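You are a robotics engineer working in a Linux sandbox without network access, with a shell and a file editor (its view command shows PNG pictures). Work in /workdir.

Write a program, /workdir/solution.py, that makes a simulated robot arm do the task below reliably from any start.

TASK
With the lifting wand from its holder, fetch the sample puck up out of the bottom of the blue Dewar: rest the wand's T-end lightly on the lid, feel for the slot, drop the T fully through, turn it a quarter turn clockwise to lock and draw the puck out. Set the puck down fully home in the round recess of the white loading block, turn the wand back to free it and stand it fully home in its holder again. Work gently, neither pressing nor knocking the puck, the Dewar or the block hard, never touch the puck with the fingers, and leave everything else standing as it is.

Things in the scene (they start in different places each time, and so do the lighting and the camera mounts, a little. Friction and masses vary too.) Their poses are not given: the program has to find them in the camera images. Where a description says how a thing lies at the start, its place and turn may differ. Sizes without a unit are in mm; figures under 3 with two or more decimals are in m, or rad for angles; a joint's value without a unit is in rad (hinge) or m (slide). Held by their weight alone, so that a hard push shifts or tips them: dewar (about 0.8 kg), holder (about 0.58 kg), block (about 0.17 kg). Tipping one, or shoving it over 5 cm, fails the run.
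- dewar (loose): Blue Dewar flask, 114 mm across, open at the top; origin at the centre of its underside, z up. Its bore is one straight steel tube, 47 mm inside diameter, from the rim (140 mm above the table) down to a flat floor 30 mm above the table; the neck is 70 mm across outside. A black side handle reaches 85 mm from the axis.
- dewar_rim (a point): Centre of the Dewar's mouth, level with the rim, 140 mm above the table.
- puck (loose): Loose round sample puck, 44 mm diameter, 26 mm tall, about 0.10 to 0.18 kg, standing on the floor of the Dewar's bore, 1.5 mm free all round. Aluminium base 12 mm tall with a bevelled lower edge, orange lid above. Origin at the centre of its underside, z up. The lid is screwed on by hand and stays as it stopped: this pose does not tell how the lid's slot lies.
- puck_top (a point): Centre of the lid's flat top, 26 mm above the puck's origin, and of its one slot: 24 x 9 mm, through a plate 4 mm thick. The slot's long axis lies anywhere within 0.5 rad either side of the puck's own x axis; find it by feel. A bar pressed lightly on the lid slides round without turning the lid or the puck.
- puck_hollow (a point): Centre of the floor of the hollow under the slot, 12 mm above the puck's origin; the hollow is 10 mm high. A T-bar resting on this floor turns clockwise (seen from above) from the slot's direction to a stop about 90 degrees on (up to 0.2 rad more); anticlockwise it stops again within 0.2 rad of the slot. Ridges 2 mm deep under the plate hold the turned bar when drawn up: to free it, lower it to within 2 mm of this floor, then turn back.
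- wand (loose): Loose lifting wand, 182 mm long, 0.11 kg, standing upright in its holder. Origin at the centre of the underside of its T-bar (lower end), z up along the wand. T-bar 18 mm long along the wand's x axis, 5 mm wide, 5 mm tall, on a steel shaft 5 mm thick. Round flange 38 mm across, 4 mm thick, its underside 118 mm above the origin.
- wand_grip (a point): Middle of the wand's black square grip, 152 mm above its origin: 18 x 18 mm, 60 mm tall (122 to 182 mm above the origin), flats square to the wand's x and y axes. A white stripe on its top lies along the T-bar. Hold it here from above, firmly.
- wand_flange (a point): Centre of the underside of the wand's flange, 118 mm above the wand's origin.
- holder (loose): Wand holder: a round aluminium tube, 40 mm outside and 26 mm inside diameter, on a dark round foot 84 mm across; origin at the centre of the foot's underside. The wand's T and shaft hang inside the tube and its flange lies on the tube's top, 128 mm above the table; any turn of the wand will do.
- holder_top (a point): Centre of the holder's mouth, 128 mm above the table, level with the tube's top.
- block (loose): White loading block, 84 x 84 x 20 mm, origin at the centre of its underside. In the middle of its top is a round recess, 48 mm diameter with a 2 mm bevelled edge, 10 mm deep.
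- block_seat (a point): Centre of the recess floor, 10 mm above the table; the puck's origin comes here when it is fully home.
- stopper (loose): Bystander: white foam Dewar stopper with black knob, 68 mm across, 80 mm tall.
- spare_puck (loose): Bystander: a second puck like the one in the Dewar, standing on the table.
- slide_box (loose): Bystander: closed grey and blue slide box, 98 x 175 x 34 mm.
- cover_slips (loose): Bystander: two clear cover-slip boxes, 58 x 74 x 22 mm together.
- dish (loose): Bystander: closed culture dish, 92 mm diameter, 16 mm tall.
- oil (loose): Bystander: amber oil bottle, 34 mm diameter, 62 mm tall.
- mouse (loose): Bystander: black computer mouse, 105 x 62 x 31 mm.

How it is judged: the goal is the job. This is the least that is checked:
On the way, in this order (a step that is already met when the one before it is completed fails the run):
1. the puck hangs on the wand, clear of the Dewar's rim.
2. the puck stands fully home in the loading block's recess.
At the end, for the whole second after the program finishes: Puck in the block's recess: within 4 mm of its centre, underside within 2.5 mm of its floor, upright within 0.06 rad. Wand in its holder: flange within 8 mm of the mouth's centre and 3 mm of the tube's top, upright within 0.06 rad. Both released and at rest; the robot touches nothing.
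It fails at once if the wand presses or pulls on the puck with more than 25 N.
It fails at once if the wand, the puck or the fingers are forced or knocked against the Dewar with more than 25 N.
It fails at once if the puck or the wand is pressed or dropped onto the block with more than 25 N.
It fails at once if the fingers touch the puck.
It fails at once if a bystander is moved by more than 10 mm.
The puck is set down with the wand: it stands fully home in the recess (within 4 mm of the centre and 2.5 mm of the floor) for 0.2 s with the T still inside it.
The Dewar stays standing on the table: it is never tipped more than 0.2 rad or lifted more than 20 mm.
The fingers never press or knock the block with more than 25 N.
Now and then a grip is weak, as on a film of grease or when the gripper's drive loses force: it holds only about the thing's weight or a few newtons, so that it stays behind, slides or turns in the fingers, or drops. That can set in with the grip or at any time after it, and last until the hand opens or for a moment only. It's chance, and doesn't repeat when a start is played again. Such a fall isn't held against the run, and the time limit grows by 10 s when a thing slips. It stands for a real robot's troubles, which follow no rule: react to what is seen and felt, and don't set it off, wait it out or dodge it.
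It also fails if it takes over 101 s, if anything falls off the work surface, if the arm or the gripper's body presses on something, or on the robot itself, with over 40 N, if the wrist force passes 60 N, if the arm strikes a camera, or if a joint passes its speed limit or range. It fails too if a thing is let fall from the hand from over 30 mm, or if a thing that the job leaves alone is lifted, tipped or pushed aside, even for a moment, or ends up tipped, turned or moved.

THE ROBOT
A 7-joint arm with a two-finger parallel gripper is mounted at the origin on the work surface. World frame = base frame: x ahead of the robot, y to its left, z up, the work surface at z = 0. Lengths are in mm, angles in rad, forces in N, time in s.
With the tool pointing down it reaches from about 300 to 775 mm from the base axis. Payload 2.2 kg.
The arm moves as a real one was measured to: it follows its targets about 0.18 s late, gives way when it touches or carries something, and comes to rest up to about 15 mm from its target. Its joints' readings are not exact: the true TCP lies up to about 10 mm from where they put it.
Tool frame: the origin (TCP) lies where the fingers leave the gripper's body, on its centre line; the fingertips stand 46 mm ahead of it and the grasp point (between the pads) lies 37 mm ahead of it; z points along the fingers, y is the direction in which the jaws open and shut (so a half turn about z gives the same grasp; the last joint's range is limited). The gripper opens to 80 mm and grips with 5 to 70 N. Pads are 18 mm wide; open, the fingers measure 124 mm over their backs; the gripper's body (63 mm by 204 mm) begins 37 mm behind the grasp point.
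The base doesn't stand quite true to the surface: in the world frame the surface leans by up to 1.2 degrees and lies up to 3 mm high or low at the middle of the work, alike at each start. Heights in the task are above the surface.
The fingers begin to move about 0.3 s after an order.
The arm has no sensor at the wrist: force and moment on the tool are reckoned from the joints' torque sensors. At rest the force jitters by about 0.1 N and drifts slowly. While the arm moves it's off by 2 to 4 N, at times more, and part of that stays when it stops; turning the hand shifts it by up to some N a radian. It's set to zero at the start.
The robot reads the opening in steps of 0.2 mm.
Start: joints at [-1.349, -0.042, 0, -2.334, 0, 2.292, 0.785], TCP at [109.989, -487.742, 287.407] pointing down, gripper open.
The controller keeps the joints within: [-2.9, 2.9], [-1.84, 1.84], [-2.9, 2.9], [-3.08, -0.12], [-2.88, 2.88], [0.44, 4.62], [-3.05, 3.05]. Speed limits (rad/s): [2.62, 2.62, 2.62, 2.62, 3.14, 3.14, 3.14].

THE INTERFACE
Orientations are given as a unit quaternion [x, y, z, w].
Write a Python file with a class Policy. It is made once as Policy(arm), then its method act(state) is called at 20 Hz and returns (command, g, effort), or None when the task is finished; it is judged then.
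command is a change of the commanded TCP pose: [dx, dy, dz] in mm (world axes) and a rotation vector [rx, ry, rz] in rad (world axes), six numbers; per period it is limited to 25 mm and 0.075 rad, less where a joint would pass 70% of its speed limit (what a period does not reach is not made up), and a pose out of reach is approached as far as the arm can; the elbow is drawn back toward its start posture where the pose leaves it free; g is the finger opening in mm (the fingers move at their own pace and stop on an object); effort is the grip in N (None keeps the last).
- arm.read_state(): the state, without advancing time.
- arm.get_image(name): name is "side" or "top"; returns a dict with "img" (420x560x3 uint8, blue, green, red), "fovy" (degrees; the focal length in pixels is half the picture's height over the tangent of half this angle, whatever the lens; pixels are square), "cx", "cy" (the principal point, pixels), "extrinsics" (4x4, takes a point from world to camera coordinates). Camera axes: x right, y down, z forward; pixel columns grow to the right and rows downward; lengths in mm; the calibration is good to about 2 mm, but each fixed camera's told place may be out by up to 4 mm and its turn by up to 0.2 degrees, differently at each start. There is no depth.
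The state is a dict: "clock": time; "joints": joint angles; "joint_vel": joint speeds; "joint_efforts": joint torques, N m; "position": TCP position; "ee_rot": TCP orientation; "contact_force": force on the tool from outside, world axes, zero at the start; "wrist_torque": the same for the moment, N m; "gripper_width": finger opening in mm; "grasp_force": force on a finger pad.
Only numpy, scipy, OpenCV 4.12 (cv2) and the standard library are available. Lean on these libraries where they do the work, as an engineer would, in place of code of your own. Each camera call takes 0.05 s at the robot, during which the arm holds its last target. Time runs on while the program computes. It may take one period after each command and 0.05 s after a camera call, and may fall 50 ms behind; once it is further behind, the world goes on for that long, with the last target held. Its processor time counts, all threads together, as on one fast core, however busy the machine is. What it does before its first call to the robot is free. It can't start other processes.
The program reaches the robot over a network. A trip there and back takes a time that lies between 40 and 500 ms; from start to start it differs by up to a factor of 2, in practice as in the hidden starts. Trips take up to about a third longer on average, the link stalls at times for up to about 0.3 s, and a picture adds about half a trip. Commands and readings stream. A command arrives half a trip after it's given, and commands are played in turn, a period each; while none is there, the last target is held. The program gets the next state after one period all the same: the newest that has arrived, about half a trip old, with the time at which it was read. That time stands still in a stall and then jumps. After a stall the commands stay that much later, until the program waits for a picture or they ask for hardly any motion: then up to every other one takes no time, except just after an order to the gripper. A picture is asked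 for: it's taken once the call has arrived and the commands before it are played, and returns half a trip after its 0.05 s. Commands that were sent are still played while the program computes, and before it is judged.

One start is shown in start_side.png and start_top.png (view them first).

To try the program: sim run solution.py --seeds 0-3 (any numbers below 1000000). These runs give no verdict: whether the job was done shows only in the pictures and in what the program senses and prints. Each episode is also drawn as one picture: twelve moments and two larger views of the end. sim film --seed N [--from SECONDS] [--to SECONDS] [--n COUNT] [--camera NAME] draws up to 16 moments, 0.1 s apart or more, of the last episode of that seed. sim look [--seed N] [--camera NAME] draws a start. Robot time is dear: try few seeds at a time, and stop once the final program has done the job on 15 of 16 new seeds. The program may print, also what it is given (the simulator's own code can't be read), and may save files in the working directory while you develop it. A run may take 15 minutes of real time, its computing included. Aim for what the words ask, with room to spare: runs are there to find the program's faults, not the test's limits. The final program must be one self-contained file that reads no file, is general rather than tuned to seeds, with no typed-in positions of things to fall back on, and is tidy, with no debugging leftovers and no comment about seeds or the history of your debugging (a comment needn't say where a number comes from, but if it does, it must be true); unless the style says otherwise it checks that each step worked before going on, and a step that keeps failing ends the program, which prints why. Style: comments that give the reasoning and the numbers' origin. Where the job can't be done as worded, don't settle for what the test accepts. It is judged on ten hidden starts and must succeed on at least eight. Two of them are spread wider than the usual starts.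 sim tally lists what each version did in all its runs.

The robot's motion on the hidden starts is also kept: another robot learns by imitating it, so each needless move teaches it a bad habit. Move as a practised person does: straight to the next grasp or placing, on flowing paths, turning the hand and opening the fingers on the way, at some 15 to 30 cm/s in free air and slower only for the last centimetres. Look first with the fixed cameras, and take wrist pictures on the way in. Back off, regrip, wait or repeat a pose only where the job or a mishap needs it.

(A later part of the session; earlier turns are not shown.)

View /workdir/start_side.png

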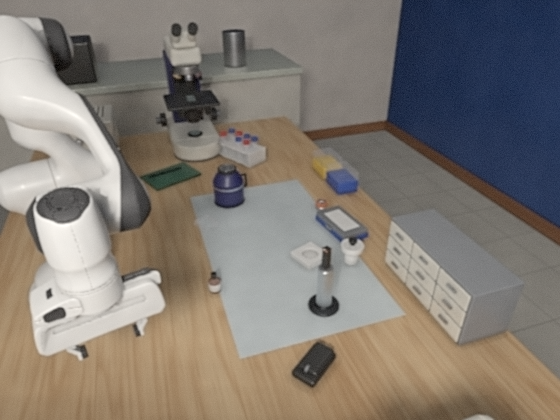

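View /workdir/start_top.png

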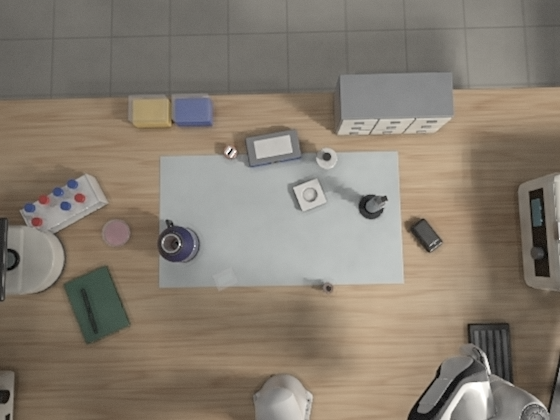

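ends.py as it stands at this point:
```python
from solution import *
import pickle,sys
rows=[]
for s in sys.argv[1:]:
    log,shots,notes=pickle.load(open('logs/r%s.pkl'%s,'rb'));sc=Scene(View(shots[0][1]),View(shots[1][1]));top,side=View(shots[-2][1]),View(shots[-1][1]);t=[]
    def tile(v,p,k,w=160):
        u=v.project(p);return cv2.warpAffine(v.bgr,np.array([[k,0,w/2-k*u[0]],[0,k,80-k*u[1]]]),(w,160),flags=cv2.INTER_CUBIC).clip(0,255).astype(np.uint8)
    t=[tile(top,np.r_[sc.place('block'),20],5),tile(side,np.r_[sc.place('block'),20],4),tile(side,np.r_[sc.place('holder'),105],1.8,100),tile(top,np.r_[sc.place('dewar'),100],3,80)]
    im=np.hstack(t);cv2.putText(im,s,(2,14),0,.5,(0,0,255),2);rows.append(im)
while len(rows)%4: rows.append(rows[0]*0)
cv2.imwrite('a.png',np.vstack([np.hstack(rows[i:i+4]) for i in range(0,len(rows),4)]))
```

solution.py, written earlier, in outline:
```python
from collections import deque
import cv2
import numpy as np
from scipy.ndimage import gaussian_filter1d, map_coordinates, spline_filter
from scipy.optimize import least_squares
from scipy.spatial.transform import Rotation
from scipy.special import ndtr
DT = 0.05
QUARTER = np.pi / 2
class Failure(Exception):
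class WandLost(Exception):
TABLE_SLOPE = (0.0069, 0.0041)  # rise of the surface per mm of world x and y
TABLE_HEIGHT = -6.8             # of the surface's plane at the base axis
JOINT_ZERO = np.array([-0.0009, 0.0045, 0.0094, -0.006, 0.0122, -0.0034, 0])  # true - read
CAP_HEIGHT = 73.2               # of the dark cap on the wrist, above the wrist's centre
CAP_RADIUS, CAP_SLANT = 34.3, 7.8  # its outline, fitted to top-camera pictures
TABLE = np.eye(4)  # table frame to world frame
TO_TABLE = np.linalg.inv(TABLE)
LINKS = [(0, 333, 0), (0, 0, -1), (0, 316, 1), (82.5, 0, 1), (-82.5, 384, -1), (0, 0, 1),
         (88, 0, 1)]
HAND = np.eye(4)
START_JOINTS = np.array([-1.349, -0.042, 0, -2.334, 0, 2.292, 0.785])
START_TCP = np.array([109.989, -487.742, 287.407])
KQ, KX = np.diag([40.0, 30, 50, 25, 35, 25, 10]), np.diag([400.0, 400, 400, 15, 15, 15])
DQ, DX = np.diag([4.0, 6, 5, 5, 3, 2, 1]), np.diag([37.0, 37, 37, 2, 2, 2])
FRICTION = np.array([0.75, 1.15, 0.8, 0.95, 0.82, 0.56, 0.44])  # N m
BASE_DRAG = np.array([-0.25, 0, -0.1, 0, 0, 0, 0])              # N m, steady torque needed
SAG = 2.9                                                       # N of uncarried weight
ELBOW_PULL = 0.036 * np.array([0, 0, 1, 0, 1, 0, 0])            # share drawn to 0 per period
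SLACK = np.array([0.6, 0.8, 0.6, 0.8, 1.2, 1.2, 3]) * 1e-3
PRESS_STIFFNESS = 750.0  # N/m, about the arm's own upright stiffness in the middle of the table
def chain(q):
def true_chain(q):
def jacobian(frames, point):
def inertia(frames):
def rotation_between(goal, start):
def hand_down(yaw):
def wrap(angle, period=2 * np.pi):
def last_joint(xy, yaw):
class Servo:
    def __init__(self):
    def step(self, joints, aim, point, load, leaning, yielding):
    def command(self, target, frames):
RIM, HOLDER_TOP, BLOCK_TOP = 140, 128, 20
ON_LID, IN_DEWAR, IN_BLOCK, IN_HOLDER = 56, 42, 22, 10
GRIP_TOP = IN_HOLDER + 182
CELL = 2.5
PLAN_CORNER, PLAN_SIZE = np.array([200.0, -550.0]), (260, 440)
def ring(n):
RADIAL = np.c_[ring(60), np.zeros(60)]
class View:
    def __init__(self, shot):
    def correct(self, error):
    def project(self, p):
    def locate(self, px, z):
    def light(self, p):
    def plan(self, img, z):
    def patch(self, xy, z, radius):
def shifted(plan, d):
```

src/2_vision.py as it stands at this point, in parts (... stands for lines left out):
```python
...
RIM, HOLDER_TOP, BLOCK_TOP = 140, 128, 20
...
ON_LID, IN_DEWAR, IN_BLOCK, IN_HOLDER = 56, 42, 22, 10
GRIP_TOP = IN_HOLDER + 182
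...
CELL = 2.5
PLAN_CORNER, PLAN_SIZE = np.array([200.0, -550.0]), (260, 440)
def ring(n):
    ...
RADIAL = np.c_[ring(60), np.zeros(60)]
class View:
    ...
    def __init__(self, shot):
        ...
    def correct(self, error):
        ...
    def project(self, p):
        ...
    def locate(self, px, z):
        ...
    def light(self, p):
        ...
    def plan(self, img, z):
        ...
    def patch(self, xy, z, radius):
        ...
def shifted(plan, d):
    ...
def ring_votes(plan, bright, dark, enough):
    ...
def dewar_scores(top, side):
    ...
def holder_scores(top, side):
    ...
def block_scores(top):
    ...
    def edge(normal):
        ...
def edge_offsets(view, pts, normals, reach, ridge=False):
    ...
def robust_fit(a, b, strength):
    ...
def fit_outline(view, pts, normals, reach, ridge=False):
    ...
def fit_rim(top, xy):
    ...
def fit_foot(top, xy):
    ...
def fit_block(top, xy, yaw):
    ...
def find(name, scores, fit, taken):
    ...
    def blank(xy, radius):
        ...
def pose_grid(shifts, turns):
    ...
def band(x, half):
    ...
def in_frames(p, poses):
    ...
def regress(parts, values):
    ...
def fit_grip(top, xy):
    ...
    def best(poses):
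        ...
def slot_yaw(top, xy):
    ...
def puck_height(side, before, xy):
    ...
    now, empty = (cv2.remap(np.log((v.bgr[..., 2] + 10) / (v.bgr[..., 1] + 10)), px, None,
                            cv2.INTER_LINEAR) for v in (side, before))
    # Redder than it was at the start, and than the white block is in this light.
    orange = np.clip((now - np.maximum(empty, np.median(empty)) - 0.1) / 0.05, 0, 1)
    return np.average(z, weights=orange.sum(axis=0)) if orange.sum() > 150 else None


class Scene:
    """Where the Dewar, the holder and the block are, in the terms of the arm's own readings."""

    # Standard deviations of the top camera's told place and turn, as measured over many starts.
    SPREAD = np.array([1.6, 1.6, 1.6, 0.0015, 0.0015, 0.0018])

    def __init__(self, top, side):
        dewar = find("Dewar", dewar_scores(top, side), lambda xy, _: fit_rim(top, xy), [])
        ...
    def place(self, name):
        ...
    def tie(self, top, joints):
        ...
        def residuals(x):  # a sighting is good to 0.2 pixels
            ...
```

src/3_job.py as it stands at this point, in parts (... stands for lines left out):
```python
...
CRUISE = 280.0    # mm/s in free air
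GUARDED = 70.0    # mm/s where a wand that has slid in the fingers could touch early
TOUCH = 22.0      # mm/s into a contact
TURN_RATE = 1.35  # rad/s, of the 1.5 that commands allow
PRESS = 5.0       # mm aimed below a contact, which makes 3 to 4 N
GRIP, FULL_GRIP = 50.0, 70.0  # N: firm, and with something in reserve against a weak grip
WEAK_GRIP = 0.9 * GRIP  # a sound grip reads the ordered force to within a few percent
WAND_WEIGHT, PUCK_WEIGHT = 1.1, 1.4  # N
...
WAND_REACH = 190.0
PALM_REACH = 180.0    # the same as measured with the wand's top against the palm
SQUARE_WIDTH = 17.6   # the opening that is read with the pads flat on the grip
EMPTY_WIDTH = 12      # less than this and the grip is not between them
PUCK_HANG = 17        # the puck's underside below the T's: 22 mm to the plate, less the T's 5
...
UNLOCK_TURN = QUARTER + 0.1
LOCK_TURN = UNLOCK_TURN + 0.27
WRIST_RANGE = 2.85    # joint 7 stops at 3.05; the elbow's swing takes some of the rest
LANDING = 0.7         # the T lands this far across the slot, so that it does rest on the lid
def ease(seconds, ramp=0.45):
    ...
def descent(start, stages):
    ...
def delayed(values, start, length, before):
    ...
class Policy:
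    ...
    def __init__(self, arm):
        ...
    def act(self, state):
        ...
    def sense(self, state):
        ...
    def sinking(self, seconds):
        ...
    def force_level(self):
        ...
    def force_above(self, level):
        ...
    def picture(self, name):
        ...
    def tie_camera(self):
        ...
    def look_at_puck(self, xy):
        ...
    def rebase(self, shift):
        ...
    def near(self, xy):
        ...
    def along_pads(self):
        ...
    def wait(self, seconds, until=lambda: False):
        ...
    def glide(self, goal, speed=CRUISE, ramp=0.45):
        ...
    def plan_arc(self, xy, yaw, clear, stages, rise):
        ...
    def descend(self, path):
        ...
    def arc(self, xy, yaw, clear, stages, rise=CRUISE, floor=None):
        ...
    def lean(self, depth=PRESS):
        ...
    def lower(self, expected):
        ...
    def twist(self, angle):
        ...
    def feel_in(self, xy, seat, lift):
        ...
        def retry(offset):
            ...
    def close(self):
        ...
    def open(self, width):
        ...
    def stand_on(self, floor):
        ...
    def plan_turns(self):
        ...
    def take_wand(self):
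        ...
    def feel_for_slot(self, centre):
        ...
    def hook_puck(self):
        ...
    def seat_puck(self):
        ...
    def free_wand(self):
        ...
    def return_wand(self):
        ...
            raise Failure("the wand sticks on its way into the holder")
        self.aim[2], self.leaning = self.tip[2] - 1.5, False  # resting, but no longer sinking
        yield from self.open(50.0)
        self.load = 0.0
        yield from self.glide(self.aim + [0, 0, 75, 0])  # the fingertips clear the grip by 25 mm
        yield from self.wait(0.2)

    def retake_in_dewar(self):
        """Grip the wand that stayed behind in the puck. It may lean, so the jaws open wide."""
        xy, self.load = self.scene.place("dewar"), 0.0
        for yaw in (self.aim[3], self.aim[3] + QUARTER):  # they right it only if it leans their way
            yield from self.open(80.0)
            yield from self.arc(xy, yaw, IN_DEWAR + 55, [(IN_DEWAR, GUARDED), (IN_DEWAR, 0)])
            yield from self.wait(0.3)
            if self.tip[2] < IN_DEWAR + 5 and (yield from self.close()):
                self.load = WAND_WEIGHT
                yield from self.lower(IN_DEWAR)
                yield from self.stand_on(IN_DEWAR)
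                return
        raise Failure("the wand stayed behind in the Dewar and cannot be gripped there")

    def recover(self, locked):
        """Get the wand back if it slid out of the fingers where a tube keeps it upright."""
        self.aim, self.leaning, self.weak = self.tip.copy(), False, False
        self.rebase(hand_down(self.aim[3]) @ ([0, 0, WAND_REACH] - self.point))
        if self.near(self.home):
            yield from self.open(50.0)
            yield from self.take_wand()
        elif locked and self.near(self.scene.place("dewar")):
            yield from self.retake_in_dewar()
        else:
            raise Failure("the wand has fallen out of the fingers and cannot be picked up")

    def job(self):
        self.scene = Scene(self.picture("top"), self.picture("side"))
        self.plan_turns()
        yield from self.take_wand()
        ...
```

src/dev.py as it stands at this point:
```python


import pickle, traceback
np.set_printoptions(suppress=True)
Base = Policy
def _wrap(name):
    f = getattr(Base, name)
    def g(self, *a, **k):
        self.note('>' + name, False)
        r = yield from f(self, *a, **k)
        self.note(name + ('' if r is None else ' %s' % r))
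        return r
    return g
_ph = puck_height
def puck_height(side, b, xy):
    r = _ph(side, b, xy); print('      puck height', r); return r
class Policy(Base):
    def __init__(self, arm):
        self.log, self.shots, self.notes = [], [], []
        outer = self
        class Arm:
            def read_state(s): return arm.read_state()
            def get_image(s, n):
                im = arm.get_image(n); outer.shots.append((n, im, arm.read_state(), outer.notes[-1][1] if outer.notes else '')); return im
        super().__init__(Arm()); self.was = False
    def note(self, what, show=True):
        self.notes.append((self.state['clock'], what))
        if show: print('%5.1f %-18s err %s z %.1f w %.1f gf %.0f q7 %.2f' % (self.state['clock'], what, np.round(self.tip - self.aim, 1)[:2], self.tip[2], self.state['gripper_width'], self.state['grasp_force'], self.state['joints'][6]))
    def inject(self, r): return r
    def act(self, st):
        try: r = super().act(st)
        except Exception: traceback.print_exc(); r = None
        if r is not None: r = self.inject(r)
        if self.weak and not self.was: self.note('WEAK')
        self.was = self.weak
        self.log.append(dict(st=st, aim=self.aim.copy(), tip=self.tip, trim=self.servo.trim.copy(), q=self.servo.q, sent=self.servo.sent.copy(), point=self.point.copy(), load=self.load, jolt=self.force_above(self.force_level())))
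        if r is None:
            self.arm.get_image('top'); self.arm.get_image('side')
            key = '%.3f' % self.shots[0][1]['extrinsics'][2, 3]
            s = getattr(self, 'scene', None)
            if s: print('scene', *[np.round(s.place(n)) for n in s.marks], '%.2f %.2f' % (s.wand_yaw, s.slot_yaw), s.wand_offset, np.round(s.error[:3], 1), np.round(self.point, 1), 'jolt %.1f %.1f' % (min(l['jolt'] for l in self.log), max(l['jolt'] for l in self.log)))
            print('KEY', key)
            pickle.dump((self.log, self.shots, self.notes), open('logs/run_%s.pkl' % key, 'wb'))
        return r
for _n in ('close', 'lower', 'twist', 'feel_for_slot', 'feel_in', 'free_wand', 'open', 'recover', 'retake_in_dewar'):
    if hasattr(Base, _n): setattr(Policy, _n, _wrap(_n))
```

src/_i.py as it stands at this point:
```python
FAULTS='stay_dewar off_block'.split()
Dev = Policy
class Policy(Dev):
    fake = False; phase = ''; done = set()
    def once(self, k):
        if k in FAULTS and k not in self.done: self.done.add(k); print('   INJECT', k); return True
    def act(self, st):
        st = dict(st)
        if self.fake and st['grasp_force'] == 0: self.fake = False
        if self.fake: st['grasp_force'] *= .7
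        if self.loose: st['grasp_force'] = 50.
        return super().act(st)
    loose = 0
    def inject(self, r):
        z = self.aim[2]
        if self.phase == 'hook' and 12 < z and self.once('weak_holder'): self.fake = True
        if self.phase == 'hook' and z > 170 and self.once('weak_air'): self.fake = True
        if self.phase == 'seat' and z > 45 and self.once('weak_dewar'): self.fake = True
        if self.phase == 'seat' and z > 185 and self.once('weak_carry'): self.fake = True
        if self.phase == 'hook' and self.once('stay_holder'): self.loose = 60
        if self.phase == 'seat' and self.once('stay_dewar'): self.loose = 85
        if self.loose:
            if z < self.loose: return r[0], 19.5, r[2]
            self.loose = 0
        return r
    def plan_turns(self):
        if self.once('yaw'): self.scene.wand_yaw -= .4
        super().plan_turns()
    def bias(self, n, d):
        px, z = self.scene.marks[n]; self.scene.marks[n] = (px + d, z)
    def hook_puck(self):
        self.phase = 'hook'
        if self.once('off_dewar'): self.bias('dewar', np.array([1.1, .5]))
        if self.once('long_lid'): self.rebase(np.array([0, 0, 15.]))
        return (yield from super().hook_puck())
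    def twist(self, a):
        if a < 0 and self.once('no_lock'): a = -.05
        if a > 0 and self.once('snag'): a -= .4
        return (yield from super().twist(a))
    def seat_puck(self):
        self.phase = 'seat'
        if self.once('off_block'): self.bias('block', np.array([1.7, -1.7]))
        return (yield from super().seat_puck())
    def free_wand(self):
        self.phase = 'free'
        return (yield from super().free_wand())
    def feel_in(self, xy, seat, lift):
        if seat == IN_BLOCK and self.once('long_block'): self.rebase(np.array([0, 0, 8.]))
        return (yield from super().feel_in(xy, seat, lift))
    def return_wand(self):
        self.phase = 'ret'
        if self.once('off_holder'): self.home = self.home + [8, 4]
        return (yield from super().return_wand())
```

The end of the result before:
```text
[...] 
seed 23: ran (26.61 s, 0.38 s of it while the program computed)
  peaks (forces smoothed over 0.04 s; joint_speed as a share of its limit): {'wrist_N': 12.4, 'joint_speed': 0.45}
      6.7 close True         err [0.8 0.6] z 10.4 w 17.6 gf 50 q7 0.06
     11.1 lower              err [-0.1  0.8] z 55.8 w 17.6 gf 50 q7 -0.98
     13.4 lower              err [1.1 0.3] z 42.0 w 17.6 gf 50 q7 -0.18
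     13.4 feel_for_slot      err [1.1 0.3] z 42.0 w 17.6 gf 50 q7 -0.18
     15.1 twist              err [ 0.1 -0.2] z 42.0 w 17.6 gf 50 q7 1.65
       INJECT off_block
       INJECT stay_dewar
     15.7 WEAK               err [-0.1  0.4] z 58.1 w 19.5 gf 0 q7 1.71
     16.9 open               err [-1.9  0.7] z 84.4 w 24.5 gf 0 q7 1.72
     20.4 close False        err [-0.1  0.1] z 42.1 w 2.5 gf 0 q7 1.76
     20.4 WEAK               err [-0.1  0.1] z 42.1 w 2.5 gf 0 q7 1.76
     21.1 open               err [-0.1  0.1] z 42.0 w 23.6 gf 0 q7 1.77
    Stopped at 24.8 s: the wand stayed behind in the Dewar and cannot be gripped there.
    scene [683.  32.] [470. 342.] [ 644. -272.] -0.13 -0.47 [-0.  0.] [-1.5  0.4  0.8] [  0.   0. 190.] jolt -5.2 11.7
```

```bash
cd /workdir; sim film --seed 23 --from 15 --to 24.5 --n 16 --camera side; ls -t *.png | head -3
```

```text
picture: /workdir/pics/part_0_23.png
p.png
a.png
p2.png
```

View /workdir/pics/part_0_23.png

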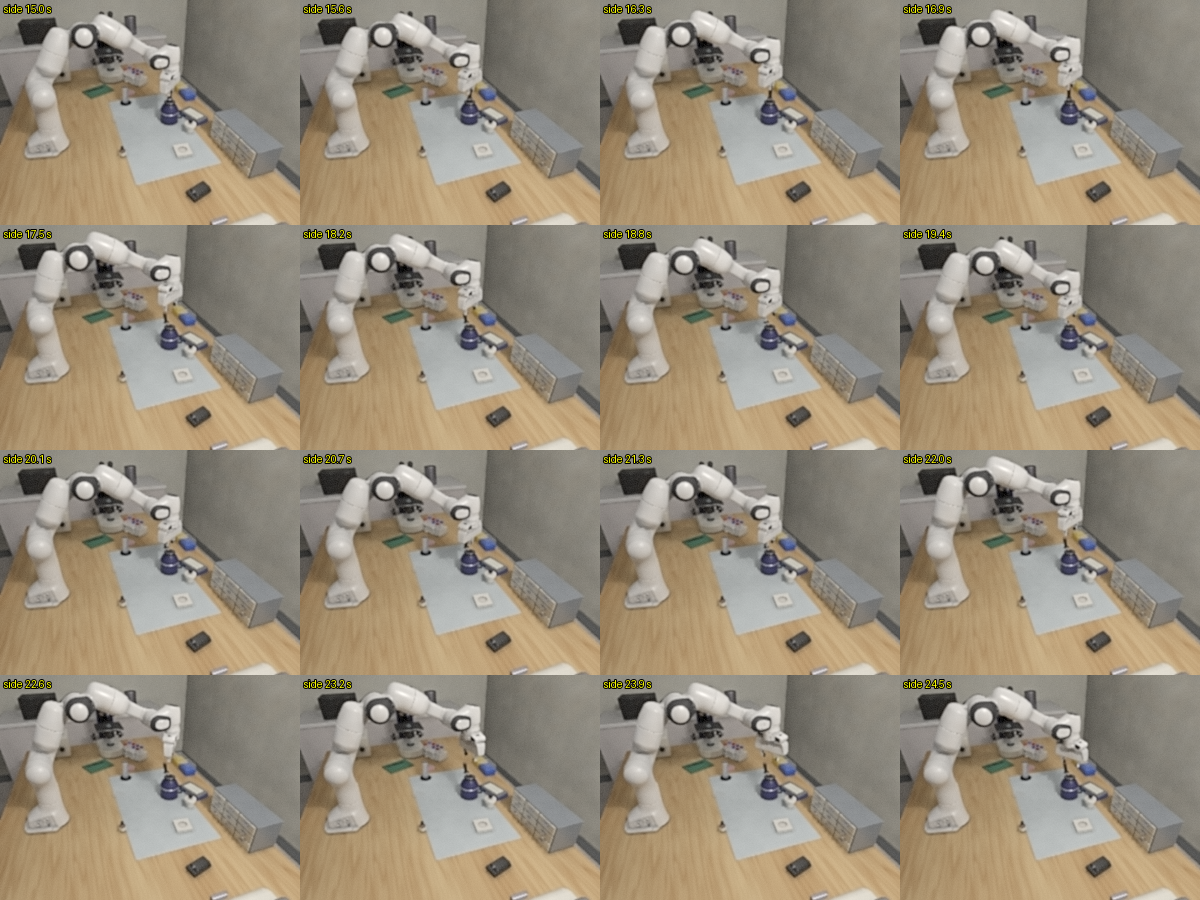

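```bash
cd /workdir; python3 - <<'P'
def rep(a,b):
    global s
    assert s.count(a)==1,a
    s=s.replace(a,b)
p='src/2_vision.py'; s=open(p).read()
rep('''class Scene:
''','''def lean_of_wand(views, before, xy):
    """The level direction in which a wand left in the Dewar at xy leans against the rim.

    It is where the wand's flange and grip would cover what has changed most since the start.
    """
    slope = 21 / (RIM - IN_DEWAR)  # the shaft has 21 mm of room to the rim
    up = np.arange(118.0, 183, 4)[:, None]
    pts = [*xy, IN_DEWAR] + up * (slope * RADIAL[:, None] + [0, 0, 1]) / np.hypot(1, slope)
    change = 0
    for now, then in zip(views, before):
        differs = cv2.GaussianBlur(np.minimum(np.abs(now.log - then.log), 0.5), (0, 0), 1)
        change += cv2.remap(differs, then.project(pts).astype(np.float32), None, cv2.INTER_LINEAR)
    return RADIAL[change.sum(axis=1).argmax(), :2]


class Scene:
''')
open(p,'w').write(s)
p='src/3_job.py'; s=open(p).read()
a=s.index("    def retake_in_dewar"); b=s.index("    def recover")
s=s[:a]+'''    def retake_in_dewar(self):
        """Grip the wand that stayed behind in the puck and now leans against the rim."""
        scene, self.load = self.scene, 0.0
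        xy, above = scene.place("dewar"), IN_DEWAR + 60
        aside = np.array([-xy[1], xy[0]]) / np.linalg.norm(xy)  # out of the top camera's way
        aside *= np.copysign(170, aside @ (xy - scene.top.eye[:2]))
        for _ in range(2):
            yield from self.open(80.0)
            yield from self.arc(xy + aside, self.aim[3], above, [(above, GUARDED), (above, 0)])
            views = self.picture("top"), self.picture("side")
            lean, yaw = lean_of_wand(views, (scene.top, scene.side), xy), self.aim[3]
            if abs(lean @ self.along_pads()) > 0.7:  # only the jaws can push it upright
                yaw += np.copysign(QUARTER, last_joint(xy, yaw))
            # Its grip lies some 30 mm off the axis, and is brought back there as the jaws close.
            yield from self.arc(xy + 25 * lean, yaw, above, [(IN_DEWAR, GUARDED), (IN_DEWAR, 0)])
            self.opening = 32.0
            yield from self.glide(np.r_[xy, self.aim[2:]], GUARDED)
            if self.tip[2] < IN_DEWAR + 5 and (yield from self.close()):
                self.load = WAND_WEIGHT
                yield from self.lower(IN_DEWAR)
                yield from self.stand_on(IN_DEWAR)
                return
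        raise Failure("the wand stayed behind in the Dewar and cannot be gripped there")

'''+s[b:]
open(p,'w').write(s)
p='src/dev.py'; s=open(p).read()
rep("class Policy(Base):","""_lw = lean_of_wand
def lean_of_wand(*a):
    r = _lw(*a); print('      lean', r); return r
class Policy(Base):""")
open(p,'w').write(s)
P
source inj.sh; inj 23 "stay_dewar off_block"; sim film --seed 23 --from 16 --to 28 --n 16 --camera top
```

```text
seed 23: ran (49.02 s, 0.37 s of it while the program computed)
  peaks (forces smoothed over 0.04 s; joint_speed as a share of its limit): {'wrist_N': 11.43, 'joint_speed': 0.49}
      6.6 close True         err [0.8 0.6] z 10.4 w 17.6 gf 50 q7 0.06
     11.1 lower              err [-0.1  0.8] z 55.9 w 17.6 gf 50 q7 -0.98
     13.4 lower              err [1.3 0.3] z 42.0 w 17.6 gf 50 q7 -0.18
     13.4 feel_for_slot      err [1.3 0.3] z 42.0 w 17.6 gf 50 q7 -0.18
     15.1 twist              err [ 0.1 -0.3] z 42.0 w 17.6 gf 50 q7 1.65
       INJECT off_block
       INJECT stay_dewar
     15.7 WEAK               err [-0.1  0.4] z 58.1 w 19.5 gf 0 q7 1.71
     16.9 open               err [-1.8  0.6] z 84.3 w 24.5 gf 0 q7 1.72
          lean [-0.74314483  0.66913061]
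     23.0 close True         err [-0.4 -0.8] z 42.5 w 17.6 gf 50 q7 0.23
     23.2 lower              err [-0.4 -0.8] z 42.5 w 17.6 gf 50 q7 0.23
     23.2 retake_in_dewar    err [-0.4 -0.8] z 42.0 w 17.6 gf 50 q7 0.23
     23.2 recover            err [-0.4 -0.8] z 42.0 w 17.6 gf 50 q7 0.23
     28.5 lower              err [-0.   1.5] z 28.7 w 17.6 gf 50 q7 -0.26
     31.9 lower              err [-0.6 -0. ] z 28.4 w 17.6 gf 50 q7 -0.24
     34.8 lower              err [1.7 1. ] z 29.0 w 17.6 gf 50 q7 -0.25
     37.3 lower              err [ 0.5 -1.1] z 21.9 w 17.6 gf 50 q7 -0.24
     37.3 feel_in True       err [ 0.5 -1.1] z 21.9 w 17.6 gf 50 q7 -0.24
          puck height 15.627262376301395
     39.1 twist              err [0.6 0.8] z 22.0 w 17.6 gf 50 q7 -1.78
          puck height 15.617332684508307
     40.3 free_wand          err [-3.2 -0.2] z 36.6 w 17.6 gf 50 q7 -1.84
     45.9 lower              err [ 0.7 -0.2] z 9.9 w 17.6 gf 50 q7 0.03
     46.4 open               err [ 1.6 -0. ] z 9.8 w 21.8 gf 0 q7 0.03
    scene [683.  32.] [470. 342.] [ 644. -272.] -0.13 -0.47 [-0.  0.] [-1.5  0.4  0.8] [  0.    0.  190.4] jolt -7.7 10.7

picture: /workdir/pics/part_1_23.png
```

View /workdir/pics/part_1_23.png

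```bash
cd /workdir; source inj.sh; inj 24 "stay_dewar long_block"; inj 25 "no_lock"; python3 ends.py 22 23 24 25
```

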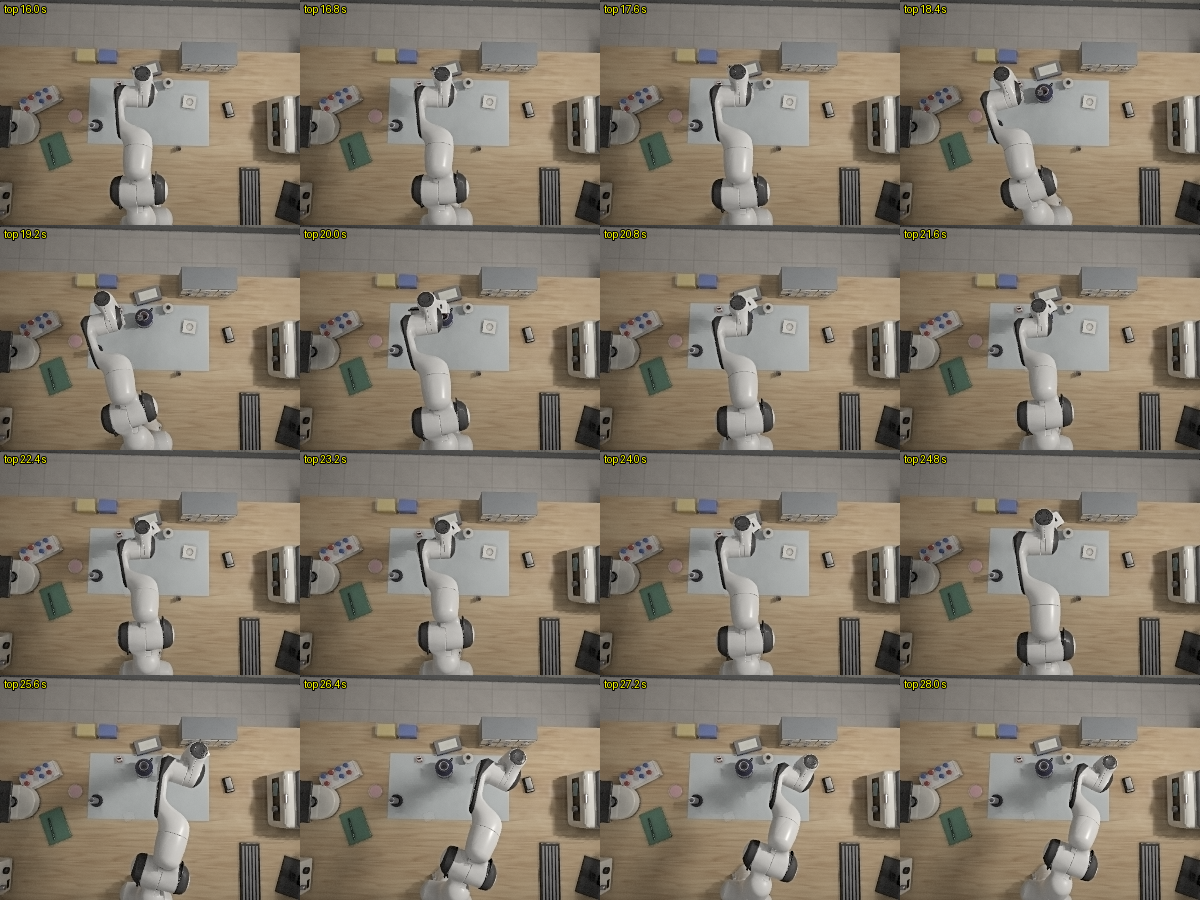

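```text
seed 24: ran (61.58 s, 0.42 s of it while the program computed)
  peaks (forces smoothed over 0.04 s; joint_speed as a share of its limit): {'wrist_N': 12.22, 'joint_speed': 0.45}
      6.7 close True         err [1.  0.5] z 10.4 w 17.6 gf 50 q7 0.40
     11.1 lower              err [0.7 0.6] z 55.7 w 17.6 gf 50 q7 -0.90
     13.0 lower              err [ 0.9 -0.6] z 41.9 w 17.6 gf 50 q7 -0.21
     13.0 feel_for_slot      err [ 0.9 -0.6] z 41.9 w 17.6 gf 50 q7 -0.21
     14.8 twist              err [-0.2  0.1] z 41.9 w 17.6 gf 50 q7 1.64
       INJECT stay_dewar
     15.3 WEAK               err [-0.2  0.7] z 56.6 w 19.2 gf 0 q7 1.71
     16.5 open               err [-1.8  0.8] z 84.1 w 22.9 gf 0 q7 1.71
          lean [ 0.58778525 -0.80901699]
     22.9 close True         err [ 0.3 -1.4] z 42.0 w 19.0 gf 47 q7 0.18
     23.1 lower              err [ 0.3 -1.4] z 42.0 w 19.0 gf 47 q7 0.18
     23.1 retake_in_dewar    err [ 0.3 -1.4] z 42.0 w 19.0 gf 47 q7 0.18
     23.1 recover            err [ 0.3 -1.4] z 42.0 w 19.0 gf 47 q7 0.18
       INJECT long_block
     28.9 lower              err [ 1.3 -0. ] z 29.8 w 19.0 gf 47 q7 -0.23
     32.1 lower              err [ 0.4 -1.5] z 36.3 w 19.0 gf 47 q7 -0.22
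     36.0 lower              err [ 1.2 -0.7] z 29.8 w 19.0 gf 47 q7 -0.22
     36.0 feel_in True       err [ 1.2 -0.7] z 29.8 w 19.0 gf 47 q7 -0.22
     36.7 open               err [-0.1  0. ] z 29.3 w 21.8 gf 0 q7 -0.22
     37.4 lower              err [-1.7  0.7] z 20.4 w 22.7 gf 0 q7 -0.22
     38.2 close True         err [ 1.3 -0.4] z 20.3 w 18.8 gf 48 q7 -0.22
          puck height 17.673201689138523
     40.1 twist              err [1.5 1.7] z 22.1 w 18.8 gf 48 q7 -1.77
          puck height 12.446773336791638
     41.1 free_wand          err [-2.9  0.1] z 34.5 w 18.8 gf 48 q7 -1.84
     46.1 lower              err [4. 1.] z 139.8 w 18.8 gf 48 q7 0.35
     48.2 lower              err [0.3 0.1] z 139.7 w 18.8 gf 48 q7 0.34
     50.4 lower              err [1.7 1.3] z 139.8 w 18.8 gf 48 q7 0.32
     52.6 lower              err [ 1.2 -0.1] z 139.8 w 18.8 gf 48 q7 0.33
     54.9 lower              err [1.  1.5] z 139.8 w 18.8 gf 48 q7 0.32
     57.1 lower              err [0.9 1.3] z 139.7 w 18.8 gf 48 q7 0.33
     59.5 lower              err [ 1.3 -0.1] z 139.8 w 18.8 gf 48 q7 0.32
     59.5 feel_in False      err [ 1.3 -0.1] z 139.8 w 18.8 gf 48 q7 0.32
    Stopped at 59.5 s: the wand does not go into its holder.
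    scene [582. -71.] [461. 325.] [ 532. -294.] -0.49 -0.73 [ 0. -0.] [ 3.  -1.8 -0.1] [  0.   -0.  180.3] jolt -7.6 11.7

seed 25: ran (44.32 s, 0.33 s of it while the program computed)
  peaks (forces smoothed over 0.04 s; joint_speed as a share of its limit): {'wrist_N': 5.22, 'joint_speed': 0.47}
      5.9 close True         err [-0.8 -0.6] z 9.8 w 17.9 gf 50 q7 1.38
      6.0 WEAK               err [-0.  0.] z 10.0 w 17.9 gf 33 q7 1.37
      7.6 lower              err [ 1.3 -0.1] z 9.3 w 17.9 gf 29 q7 1.35
      8.1 open               err [0.6 0.1] z 8.0 w 21.8 gf 0 q7 1.34
      8.7 lower              err [ 1.  -0.2] z 0.5 w 22.7 gf 0 q7 1.34
      9.3 close True         err [1.2 0.4] z 0.5 w 17.6 gf 50 q7 1.33
     14.0 lower              err [1.1 0.5] z 55.7 w 17.6 gf 50 q7 -0.70
     15.4 lower              err [1.4 0.6] z 41.8 w 17.6 gf 50 q7 -0.20
     15.4 feel_for_slot      err [1.4 0.6] z 41.8 w 17.6 gf 50 q7 -0.20
       INJECT no_lock
     15.8 twist              err [1.5 0. ] z 41.8 w 17.6 gf 50 q7 -0.18
     21.5 lower              err [ 1.6 -0.3] z 10.2 w 17.6 gf 50 q7 0.65
     21.5 feel_in True       err [ 1.6 -0.3] z 10.2 w 17.6 gf 50 q7 0.65
          puck height None
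     25.8 lower              err [-0.6  0.5] z 55.8 w 17.6 gf 50 q7 -0.68
     27.4 lower              err [0.4 0.7] z 42.1 w 17.6 gf 50 q7 -0.08
     27.4 feel_for_slot      err [0.4 0.7] z 42.1 w 17.6 gf 50 q7 -0.08
     29.1 twist              err [-0.2 -0.9] z 42.0 w 17.6 gf 50 q7 1.78
     34.2 lower              err [ 0.6 -0.2] z 22.2 w 17.6 gf 50 q7 2.63
     34.2 feel_in True       err [ 0.6 -0.2] z 22.2 w 17.6 gf 50 q7 2.63
          puck height 25.849063284073896
     35.9 twist              err [ 1.6 -1.3] z 21.9 w 17.6 gf 50 q7 1.02
          puck height 26.001021486224456
     37.0 free_wand          err [-3.6 -0.3] z 35.0 w 17.6 gf 50 q7 0.96
     40.9 lower              err [-1.8 -0. ] z 10.1 w 17.6 gf 50 q7 1.33
     41.6 open               err [0.1 0.2] z 10.0 w 22.4 gf 0 q7 1.33
    scene [ 417. -338.] [507. 172.] [464.  30.] -0.19 0.05 [0. 0.] [ 0.2 -1.5 -2.2] [  0.6  -0.  180.4] jolt -7.1 14.4
```

View /workdir/a.png

```bash
cd /workdir; python3 show.py 24 35 47; sim film --seed 24 --from 36 --to 47 --n 12 --camera side; cat show.py
```

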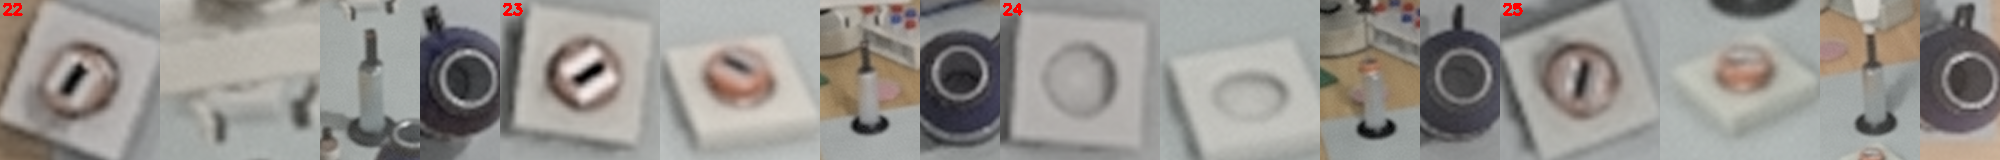

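```text
picture: /workdir/pics/part_2_24.png
import sys,pickle,numpy as np
from plot import plot
from solution import *
log,shots,notes=pickle.load(open('logs/r%s.pkl'%sys.argv[1],'rb'))
t=np.array([l['st']['clock'] for l in log]);a,b=(float(sys.argv[2]),float(sys.argv[3])) if len(sys.argv)>2 else (0,999)
log=[l for l,x in zip(log,t) if a<=x<=b];t=t[(t>=a)&(t<=b)]
G=lambda k:np.array([l['st'][k] for l in log]);A=np.array([l['aim'] for l in log]);T=np.array([l['tip'] for l in log]);H=np.array([true_chain(q)[7] for q in G('joints')])
zmax=float(sys.argv[4]) if len(sys.argv)>4 else 250
plot(t,[('z',np.c_[T[:,2],A[:,2]].clip(0,zmax)),('xy err',(T-np.r_[A[:1].repeat(4,0),A[:-4]])[:,:2].clip(-6,6)),('yaw',np.c_[T[:,3],A[:,3]]),('tilt',H[:,:2,2]),('F',G('contact_force')),('jolt',[l.get('jolt',0) for l in log]),('grip',np.c_[G('gripper_width'),G('grasp_force')])],marks=[n for n in notes if n[1][0]!=">"],H=200)
```

View /workdir/p.png

```bash
cd /workdir; cat > t9.py <<'P'
import pickle,sys,numpy as np,cv2
from solution import *
rows=[]
for s in sys.argv[1:]:
    log,shots,notes=pickle.load(open('logs/r%s.pkl'%s,'rb'))
    sc=Scene(View(shots[0][1]),View(shots[1][1])); xy=sc.place('block')
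    t=[]
    for n,im,st,note in shots[:-2]:
        if n=='side':
            v=View(im); u=v.project(np.r_[xy,30]).astype(int)
            t.append(cv2.resize(im['img'][u[1]-25:u[1]+20,u[0]-25:u[0]+25],None,fx=7,fy=7,interpolation=cv2.INTER_CUBIC))
            print(s,note,st['clock'],puck_height(v,sc.side,xy))
    rows.append(np.hstack((t+[t[0]*0]*5)[:5]))
cv2.imwrite('b.png',np.vstack(rows))
P
python3 t9.py 24 23
```

View /workdir/b.png

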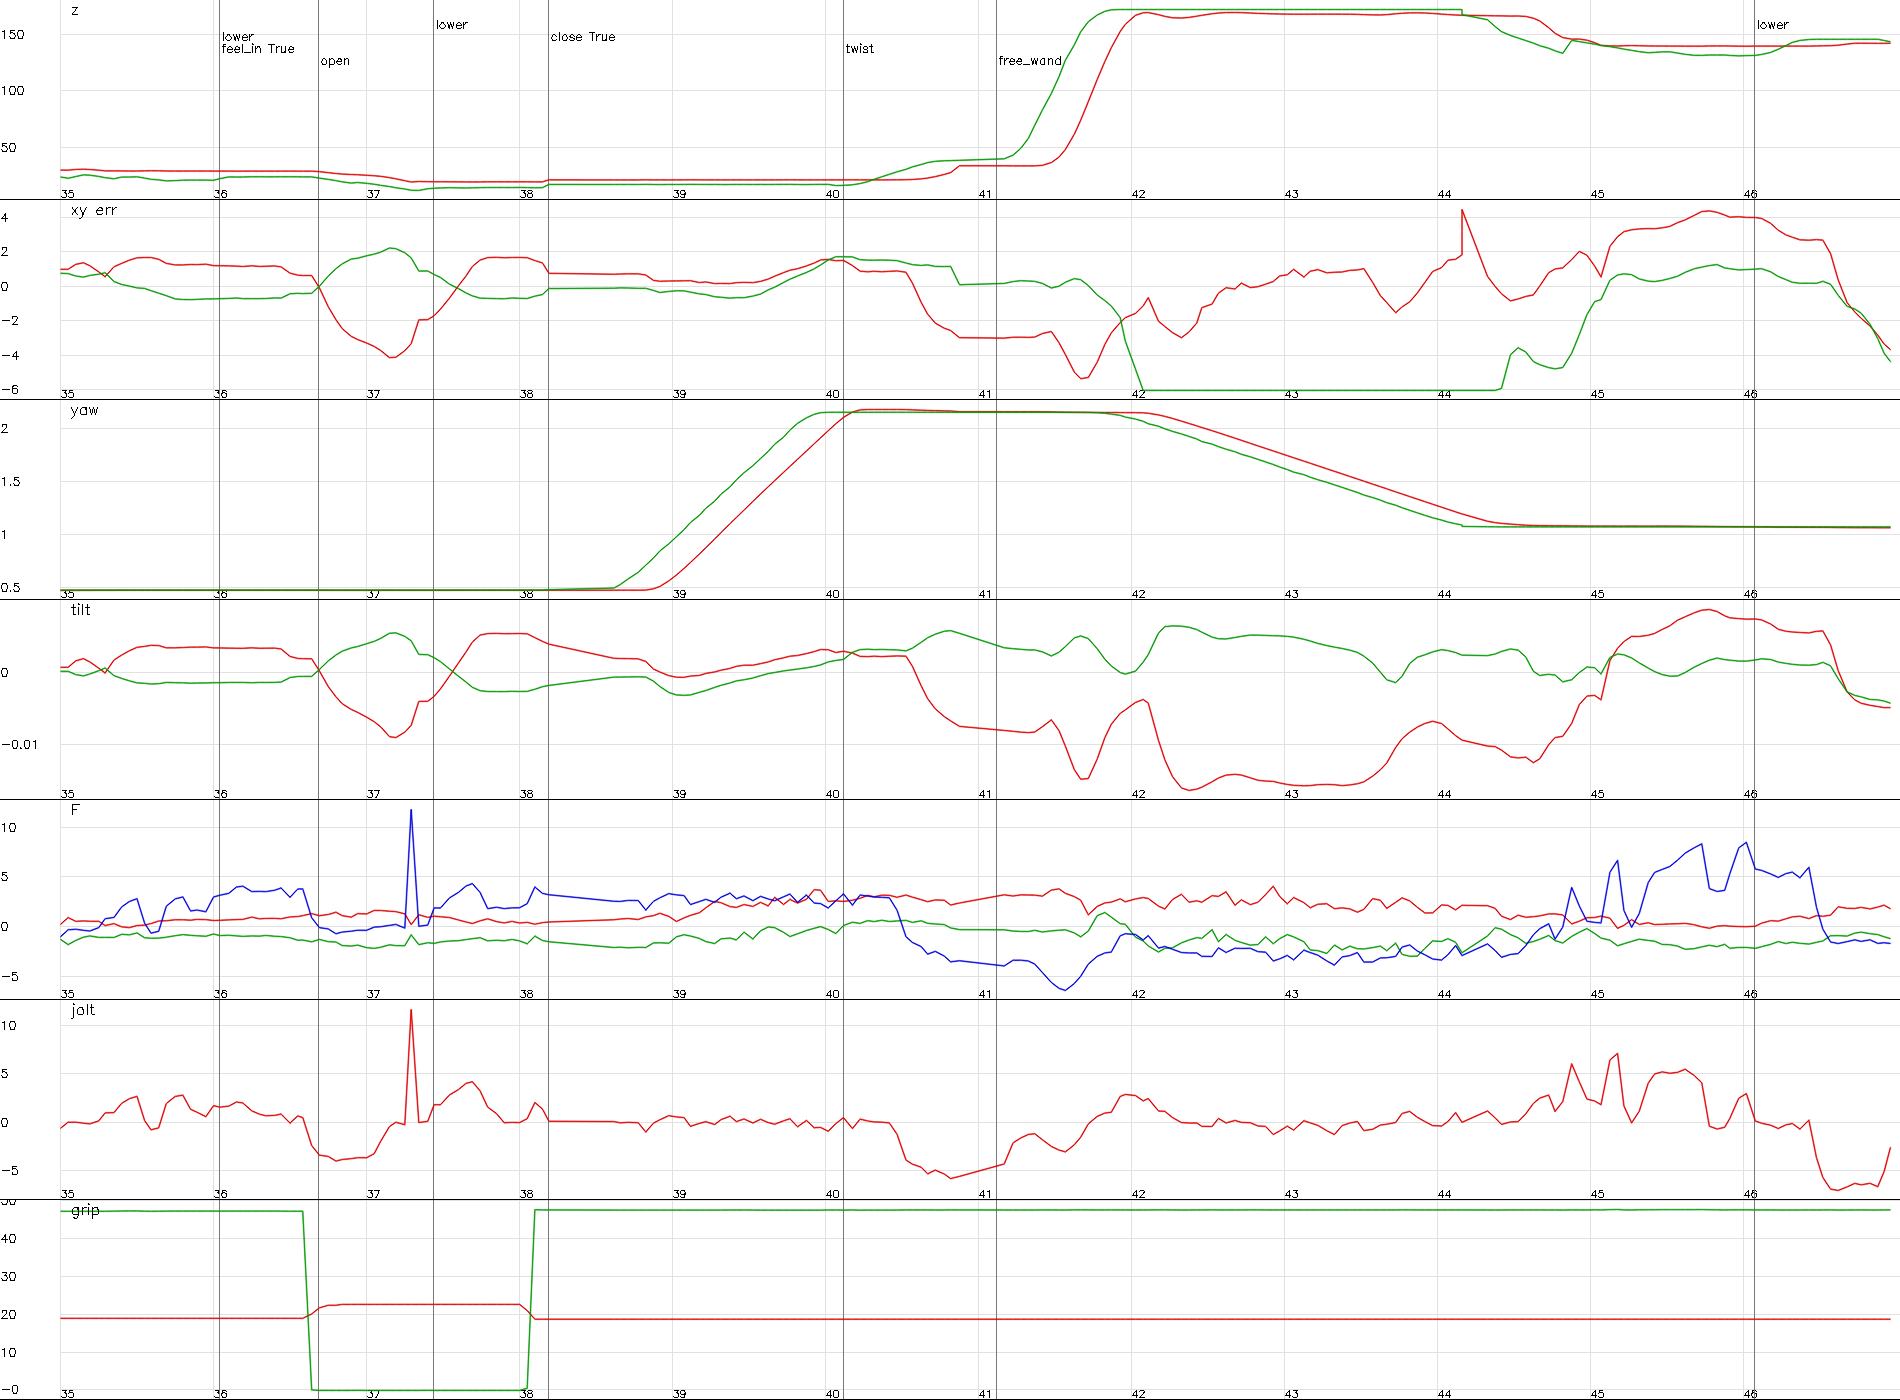

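```text
24  0.4417 None
24 open 18.45 None
24 >free_wand 38.575 13.455050902257122
24 twist 41.1167 9.91640306130729
23  0.3833 None
23 open 18.7583 None
23 >free_wand 37.5417 16.615843585091497
23 twist 40.325 16.747246365559793
```

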